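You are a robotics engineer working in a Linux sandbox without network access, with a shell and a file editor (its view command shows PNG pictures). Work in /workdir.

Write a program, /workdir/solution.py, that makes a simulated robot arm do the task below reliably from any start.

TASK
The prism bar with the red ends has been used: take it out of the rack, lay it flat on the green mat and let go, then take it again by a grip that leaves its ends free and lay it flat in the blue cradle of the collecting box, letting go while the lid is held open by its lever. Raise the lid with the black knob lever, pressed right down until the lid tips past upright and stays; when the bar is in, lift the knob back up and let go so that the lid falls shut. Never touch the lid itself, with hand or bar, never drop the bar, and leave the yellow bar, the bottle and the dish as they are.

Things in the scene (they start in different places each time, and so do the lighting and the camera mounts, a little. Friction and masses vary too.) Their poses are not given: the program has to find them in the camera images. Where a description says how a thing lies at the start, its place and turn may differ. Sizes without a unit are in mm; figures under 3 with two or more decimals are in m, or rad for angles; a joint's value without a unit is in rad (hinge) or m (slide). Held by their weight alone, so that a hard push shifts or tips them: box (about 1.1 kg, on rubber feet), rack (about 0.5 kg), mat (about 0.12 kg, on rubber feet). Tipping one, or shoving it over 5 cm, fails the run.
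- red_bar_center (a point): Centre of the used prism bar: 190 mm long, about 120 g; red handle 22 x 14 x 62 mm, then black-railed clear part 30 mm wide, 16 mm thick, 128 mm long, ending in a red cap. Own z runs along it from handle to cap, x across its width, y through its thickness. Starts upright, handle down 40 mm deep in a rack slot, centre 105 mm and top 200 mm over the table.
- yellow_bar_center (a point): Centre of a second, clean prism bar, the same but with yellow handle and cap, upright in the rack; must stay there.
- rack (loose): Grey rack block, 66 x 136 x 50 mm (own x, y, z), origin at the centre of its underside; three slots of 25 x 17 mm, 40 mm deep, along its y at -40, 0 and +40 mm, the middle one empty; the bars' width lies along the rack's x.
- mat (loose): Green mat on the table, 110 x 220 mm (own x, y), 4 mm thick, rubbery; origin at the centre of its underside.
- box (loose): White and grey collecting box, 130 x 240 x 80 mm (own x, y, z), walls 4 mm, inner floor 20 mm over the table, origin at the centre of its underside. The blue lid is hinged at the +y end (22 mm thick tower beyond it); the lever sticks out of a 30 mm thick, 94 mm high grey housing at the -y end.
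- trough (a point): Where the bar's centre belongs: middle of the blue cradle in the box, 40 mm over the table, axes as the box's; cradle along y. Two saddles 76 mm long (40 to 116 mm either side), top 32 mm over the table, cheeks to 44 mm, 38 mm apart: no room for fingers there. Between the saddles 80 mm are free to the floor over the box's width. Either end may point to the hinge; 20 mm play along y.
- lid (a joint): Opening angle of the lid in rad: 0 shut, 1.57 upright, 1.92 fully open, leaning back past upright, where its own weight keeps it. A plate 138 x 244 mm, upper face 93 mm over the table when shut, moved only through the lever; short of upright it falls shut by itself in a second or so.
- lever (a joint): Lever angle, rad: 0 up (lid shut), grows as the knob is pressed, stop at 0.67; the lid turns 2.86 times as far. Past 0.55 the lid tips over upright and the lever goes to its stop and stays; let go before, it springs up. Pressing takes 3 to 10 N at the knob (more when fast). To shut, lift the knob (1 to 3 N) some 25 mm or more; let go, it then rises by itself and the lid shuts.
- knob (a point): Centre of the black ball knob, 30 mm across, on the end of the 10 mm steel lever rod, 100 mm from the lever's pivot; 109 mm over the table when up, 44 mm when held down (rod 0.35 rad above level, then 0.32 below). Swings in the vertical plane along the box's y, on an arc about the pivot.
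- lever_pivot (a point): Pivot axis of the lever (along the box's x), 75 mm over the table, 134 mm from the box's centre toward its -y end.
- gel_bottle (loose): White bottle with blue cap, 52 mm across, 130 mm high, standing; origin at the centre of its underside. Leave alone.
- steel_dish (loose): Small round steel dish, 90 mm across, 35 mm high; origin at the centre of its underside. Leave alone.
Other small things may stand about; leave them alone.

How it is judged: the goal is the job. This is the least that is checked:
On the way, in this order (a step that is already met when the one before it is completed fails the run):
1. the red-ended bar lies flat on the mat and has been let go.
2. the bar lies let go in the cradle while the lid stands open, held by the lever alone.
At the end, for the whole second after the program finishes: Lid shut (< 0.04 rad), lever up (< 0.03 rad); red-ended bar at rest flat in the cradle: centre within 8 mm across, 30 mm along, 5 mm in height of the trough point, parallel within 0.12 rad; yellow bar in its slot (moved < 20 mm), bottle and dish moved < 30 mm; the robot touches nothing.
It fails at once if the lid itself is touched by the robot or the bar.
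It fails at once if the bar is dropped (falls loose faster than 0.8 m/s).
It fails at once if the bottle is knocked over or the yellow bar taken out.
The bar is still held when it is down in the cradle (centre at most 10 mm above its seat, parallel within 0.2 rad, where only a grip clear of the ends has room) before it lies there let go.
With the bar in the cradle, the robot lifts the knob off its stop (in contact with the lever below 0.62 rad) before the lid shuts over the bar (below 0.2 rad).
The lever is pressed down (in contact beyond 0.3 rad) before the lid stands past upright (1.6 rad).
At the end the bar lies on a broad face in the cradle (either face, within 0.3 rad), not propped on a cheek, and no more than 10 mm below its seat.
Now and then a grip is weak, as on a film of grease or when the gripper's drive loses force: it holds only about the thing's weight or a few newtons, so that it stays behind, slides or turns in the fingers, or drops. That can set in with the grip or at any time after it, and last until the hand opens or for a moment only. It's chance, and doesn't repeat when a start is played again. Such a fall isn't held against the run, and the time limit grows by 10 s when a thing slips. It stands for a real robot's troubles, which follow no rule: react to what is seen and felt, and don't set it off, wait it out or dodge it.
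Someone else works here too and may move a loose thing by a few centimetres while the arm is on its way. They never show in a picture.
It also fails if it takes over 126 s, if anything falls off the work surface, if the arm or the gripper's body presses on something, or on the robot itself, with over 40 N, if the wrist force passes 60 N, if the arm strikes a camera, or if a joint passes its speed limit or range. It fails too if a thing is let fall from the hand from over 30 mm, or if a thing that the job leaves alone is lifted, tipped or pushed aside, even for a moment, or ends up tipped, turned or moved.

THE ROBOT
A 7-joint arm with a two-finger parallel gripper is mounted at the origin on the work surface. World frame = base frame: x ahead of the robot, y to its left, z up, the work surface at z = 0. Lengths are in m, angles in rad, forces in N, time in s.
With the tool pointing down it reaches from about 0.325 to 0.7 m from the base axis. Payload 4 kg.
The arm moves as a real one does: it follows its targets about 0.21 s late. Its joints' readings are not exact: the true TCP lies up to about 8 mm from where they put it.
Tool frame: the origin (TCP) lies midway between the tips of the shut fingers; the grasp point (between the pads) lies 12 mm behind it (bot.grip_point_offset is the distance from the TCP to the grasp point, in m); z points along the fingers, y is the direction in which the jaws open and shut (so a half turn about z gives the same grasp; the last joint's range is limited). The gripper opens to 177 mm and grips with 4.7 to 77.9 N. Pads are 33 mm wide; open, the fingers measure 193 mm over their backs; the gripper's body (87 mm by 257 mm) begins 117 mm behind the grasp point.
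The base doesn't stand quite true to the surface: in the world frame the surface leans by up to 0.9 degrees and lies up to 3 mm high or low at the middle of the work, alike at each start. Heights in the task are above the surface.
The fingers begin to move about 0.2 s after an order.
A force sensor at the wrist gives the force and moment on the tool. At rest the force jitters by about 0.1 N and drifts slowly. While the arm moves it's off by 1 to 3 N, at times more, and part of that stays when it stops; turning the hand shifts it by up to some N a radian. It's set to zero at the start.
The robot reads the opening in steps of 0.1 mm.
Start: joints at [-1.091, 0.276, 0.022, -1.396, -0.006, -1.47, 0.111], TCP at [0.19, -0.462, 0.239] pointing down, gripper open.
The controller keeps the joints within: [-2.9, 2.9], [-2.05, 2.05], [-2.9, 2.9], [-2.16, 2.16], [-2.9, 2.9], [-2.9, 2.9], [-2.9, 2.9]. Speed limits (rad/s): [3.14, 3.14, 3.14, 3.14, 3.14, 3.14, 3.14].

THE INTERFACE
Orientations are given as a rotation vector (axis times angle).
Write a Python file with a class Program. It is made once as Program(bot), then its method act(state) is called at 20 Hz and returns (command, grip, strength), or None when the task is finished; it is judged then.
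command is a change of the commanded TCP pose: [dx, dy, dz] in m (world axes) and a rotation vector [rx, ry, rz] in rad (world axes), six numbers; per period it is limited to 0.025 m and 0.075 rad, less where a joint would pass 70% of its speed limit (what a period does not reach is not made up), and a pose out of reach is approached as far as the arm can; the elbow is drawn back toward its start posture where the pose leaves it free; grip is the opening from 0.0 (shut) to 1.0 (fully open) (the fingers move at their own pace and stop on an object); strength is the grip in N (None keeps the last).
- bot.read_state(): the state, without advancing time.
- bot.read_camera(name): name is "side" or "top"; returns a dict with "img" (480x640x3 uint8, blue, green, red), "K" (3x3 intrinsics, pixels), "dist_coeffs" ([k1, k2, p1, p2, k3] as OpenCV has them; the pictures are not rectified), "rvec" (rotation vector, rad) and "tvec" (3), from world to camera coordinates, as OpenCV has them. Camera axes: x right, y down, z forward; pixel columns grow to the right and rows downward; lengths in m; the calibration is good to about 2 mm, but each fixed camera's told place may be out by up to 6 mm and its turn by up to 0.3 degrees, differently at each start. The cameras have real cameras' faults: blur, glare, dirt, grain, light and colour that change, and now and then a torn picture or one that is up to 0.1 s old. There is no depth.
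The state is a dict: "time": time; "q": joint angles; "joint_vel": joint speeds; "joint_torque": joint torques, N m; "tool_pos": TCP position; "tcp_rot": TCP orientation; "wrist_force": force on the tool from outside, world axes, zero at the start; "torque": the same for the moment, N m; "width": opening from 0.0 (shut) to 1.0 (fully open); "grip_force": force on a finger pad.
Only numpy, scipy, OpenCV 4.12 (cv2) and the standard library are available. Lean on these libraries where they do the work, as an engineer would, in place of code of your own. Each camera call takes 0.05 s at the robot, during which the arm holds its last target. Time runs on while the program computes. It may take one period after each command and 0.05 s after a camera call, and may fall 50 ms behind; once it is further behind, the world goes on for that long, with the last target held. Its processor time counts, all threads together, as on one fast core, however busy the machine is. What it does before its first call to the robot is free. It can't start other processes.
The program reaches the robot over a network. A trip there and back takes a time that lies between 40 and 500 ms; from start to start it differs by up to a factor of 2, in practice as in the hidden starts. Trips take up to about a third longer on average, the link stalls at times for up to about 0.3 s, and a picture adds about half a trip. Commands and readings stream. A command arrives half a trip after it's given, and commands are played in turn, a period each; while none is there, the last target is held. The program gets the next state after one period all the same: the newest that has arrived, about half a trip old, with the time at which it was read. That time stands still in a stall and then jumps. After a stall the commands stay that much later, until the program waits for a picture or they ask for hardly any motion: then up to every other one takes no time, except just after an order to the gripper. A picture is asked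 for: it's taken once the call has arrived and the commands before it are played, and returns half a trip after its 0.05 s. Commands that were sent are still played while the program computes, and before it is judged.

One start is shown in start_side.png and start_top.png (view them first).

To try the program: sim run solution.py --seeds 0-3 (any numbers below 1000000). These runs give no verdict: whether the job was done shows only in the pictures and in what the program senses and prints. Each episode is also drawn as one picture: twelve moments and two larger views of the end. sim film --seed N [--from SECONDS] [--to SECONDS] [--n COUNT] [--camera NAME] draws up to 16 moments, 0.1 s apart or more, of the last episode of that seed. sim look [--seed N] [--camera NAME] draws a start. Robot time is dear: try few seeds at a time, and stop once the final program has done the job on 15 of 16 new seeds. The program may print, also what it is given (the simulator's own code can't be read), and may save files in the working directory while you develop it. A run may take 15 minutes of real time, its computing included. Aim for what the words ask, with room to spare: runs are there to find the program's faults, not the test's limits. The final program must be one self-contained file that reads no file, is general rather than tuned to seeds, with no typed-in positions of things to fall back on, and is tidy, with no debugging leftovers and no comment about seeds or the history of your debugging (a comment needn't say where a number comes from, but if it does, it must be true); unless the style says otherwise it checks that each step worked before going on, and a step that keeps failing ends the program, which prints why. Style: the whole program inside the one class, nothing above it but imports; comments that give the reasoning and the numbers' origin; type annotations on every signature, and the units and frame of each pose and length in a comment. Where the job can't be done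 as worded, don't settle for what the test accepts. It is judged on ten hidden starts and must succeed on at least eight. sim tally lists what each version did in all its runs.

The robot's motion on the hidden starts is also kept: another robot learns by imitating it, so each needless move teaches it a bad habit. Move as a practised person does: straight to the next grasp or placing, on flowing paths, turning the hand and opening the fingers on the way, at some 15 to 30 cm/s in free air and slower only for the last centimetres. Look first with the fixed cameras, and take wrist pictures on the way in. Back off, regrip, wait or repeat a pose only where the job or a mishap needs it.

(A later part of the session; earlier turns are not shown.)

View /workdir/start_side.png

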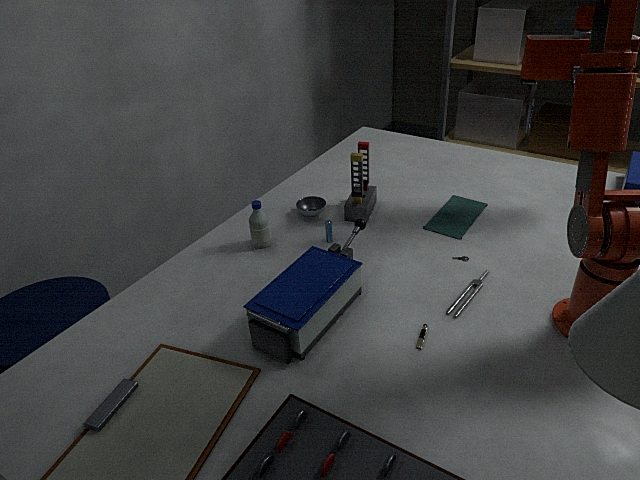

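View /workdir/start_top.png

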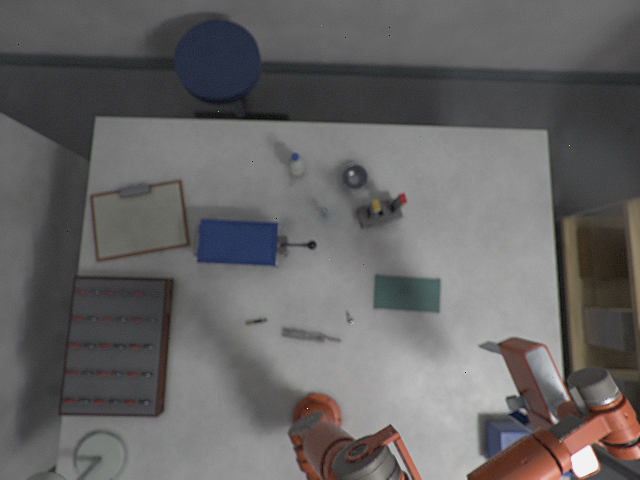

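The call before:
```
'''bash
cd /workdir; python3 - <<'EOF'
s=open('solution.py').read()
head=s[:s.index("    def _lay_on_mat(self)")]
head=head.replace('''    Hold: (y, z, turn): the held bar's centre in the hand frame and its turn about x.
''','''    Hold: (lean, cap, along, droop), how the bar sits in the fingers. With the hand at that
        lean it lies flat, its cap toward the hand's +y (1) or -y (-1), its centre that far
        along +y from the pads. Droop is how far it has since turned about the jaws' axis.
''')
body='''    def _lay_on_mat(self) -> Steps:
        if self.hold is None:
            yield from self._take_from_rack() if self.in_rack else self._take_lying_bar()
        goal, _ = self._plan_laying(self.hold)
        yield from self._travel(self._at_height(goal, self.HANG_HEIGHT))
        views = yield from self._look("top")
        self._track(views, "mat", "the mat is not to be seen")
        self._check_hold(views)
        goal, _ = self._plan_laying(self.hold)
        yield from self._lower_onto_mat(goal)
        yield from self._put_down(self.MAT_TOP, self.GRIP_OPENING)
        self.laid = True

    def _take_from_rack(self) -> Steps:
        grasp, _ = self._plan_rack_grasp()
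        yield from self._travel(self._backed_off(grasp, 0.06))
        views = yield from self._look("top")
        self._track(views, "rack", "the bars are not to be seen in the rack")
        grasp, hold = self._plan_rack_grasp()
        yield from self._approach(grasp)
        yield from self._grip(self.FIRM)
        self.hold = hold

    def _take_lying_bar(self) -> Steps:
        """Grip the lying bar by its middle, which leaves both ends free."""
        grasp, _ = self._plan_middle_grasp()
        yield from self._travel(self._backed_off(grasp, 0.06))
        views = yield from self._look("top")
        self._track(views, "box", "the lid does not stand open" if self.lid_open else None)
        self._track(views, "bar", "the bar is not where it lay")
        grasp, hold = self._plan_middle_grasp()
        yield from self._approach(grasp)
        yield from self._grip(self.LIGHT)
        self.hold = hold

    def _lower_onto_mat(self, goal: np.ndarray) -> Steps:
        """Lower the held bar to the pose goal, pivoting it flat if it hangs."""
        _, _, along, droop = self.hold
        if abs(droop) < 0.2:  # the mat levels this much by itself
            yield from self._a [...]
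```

```text
0 dbox [2. 2. 1.] dmat [ 1.  1. -3.] bot [0.74 0.09] grasp [ 0.64 -0.23  0.12  0.02  1.07] hold [-0.5  -1.    0.02] lay [-0.   -0.01  0.  ] 0.0 room 33 97 104 107 t 0.24 0.06
1 dbox [-3.  7. -2.] dmat [-4.  7. -8.] bot [0.74 0.09] grasp [ 0.63 -0.19  0.1  -0.24 -1.07] hold [ 0.5  1.  -0. ] lay [ 0.   -0.01  0.  ] 0.0 room 33 45 66 151 t 0.19 0.06
2 dbox [ 3.  2. -2.] dmat [1. 1. 1.] bot [0.78 0.09] grasp [ 0.67 -0.22  0.1  -0.18  1.07] hold [-0.5 -1.   0. ] lay [-0.    0.01  0.  ] 0.0 room 33 58 25 110 t 0.19 0.06
3 dbox [-0. -2. -2.] dmat [ 0. -3.  1.] bot [0. 0.] grasp [ 0.64 -0.27  0.1   0.01  1.07] hold [-0.5 -1.   0. ] lay [ 0.    0.01 -0.2 ] 0.2 room 33 97 25 108 t 0.19 0.06
4 dbox [-2.  2. -3.] dmat [-5.  4. -5.] bot [0.83 0.08] grasp [ 0.56 -0.2   0.1  -0.04 -1.01] hold [ 0.56  1.   -0.  ] lay [-0.01 -0.01  0.2 ] 1.1 room 32 30 17 101 t 0.19 0.06
5 dbox [-1.  2. -1.] dmat [-2.  2. -3.] bot [0. 0.] grasp [ 0.53 -0.26  0.1  -0.04  1.07] hold [-0.5 -1.   0. ] lay [ 0.    0.01 -0.1 ] 0.1 room 33 97 30 91 t 0.19 0.06
6 dbox [-1. -1.  2.] dmat [-0. -2.  7.] bot [0.79 0.05] grasp [ 0.61 -0.2   0.1   0.34  1.07] hold [-0.5 -1.   0. ] lay [-0.    0.01  0.  ] 0.0 room 33 97 93 143 t 0.19 0.06
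7 dbox [-4. -1. -0.] dmat [-2. -1. -7.] bot [0.77 0.09] grasp [ 0.49 -0.19  0.1  -0.08 -1.07] hold [ 0.5  1.  -0. ] lay [ 0.   -0.01  0.  ] 0.0 room 33 53 33 123 t 0.32 0.09
8 dbox [ 1.  3. -1.] dmat [ 0.  3. -0.] bot [0.76 0.06] grasp [ 0.54 -0.26  0.1  -0.18  1.07] hold [-0.5 -1.   0. ] lay [-0.02  0.01  0.  ] 0.2 room 33 97 29 108 t 0.32 0.09
9 dbox [ 3. -2. -2.] dmat [ 1. -4. -8.] bot [0.8  0.11] grasp [ 0.57 -0.29  0.11 -0.3   1.07] hold [-0.5  -1.    0.01] lay [-0.  -0.  -0.2] 0.2 room 25 97 29 109 t 0.33 0.08
10 dbox [-2. -1.  1.] dmat [-3. -2. -1.] bot [0.76 0.02] grasp [ 0.55 -0.39  0.17 -0.32  0.59] hold [-0.98 -1.    0.08] lay [-0.01 -0.07 -0.2 ] 0.2 room 24 76 66 27 t 0.31 0.09
11 dbox [-7.  1. -2.] dmat [-8.  1.  1.] bot [0.79 0.07] grasp [ 0.58 -0.34  0.17 -0.14  0.65] hold [-0.92 -1.    0.08] lay [-0.02 -0.07 -0.3 ] 0.3 room 22 76 77 26 t 0.35 0.06
12 dbox [-1.  1. -1.] dmat [-1.  0. -2.] bot [0.83 0.13] grasp [ 0.51 -0.24  0.1  -0.5  -1.07] hold [ 0.5  1.  -0. ] lay [-0.   -0.01  0.  ] 0.0 room 33 97 70 162 t 0.19 0.06
13 dbox [ 5.  4. -3.] dmat [  3.   2. -26.] bot [0.82 0.14] grasp [ 0.62 -0.36  0.17 -0.15  0.65] hold [-0.92 -1.    0.08] lay [-0.01 -0.07 -0.2 ] 0.2 room 22 76 62 27 t 0.38 0.11
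14 dbox [-1.  2. -4.] dmat [-2.  1.  8.] bot [0.83 0.1 ] grasp [ 0.56 -0.2   0.17  0.36  0.65] hold [-0.92 -1.    0.08] lay [-0.01 -0.07 -0.2 ] 0.2 room 22 76 76 30 t 0.38 0.11
15 dbox [ 1.  2. -0.] dmat [1. 1. 1.] bot [0.76 0.08] grasp [ 0.58 -0.39  0.17 -0.37  0.71] hold [-0.86 -1.    0.08] lay [-0.02 -0.07 -0.3 ] 0.3 room 19 71 62 26 t 0.37 0.11
16 dbox [-4.  2.  0.] dmat [-4. -0. -4.] bot [0.76 0.07] grasp [ 0.55 -0.21  0.17  0.54  0.71] hold [-0.86 -1.    0.08] lay [-0.02 -0.07 -0.3 ] 0.3 room 19 76 67 26 t 0.32 0.06
17 dbox [-2.  4.  2.] dmat [-3.  3. -2.] bot [0. 0.] grasp [ 0.64 -0.25  0.17  0.14  0.65] hold [-0.92 -1.    0.08] lay [ 0.   -0.07  0.  ] 0.0 room 22 76 77 30 t 0.20 0.08
18 dbox [ 1.  0. -1.] dmat [ 1. -1.  1.] bot [0.77 0.11] grasp [ 0.61 -0.25  0.17  0.33  0.65] hold [-0.92 -1.    0.08] lay [-0.02 -0.07 -0.3 ] 0.3 room 22 76 66 32 t 0.22 0.07
19 dbox [-3.  4.  2.] dmat [-2.  4.  1.] bot [0.76 0.07] grasp [ 0.62 -0.22  0.17  0.05  0.65] hold [-0.92 -1.    0.08] lay [-0.   -0.07  0.  ] 0.0 room 22 76 64 31 t 0.21 0.07
20 dbox [-2.  0.  2.] dmat [-3. 47. -1.] bot [0.75 0.06] grasp [ 0.65 -0.2   0.1   0.5   1.07] hold [-0.5 -1.   0. ] lay [0.   0.01 0.  ] 0.0 room 33 97 115 69 t 0.21 0.06
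21 dbox [ 5.  6. -2.] dmat [ 5.  6. -1.] bot [0.82 0.04] grasp [ 0.66 -0.22  0.17 -0.43 -0.71] hold [ 0.86  1.   -0.08] lay [ 0.01  0.07 -0.2 ] 0.2 room 19 51 33 88 t 0.28 0.08
22 the mat is not to be seen
23 dbox [ 1. -2. -4.] dmat [ 0. -1. -3.] bot [0.78 0.09] grasp [ 0.61 -0.33  0.17 -0.47  0.59] hold [-0.98 -1.    0.08] lay [ 0.   -0.07  0.  ] 0.0 room 24 28 64 53 t 0.30 0.08
```

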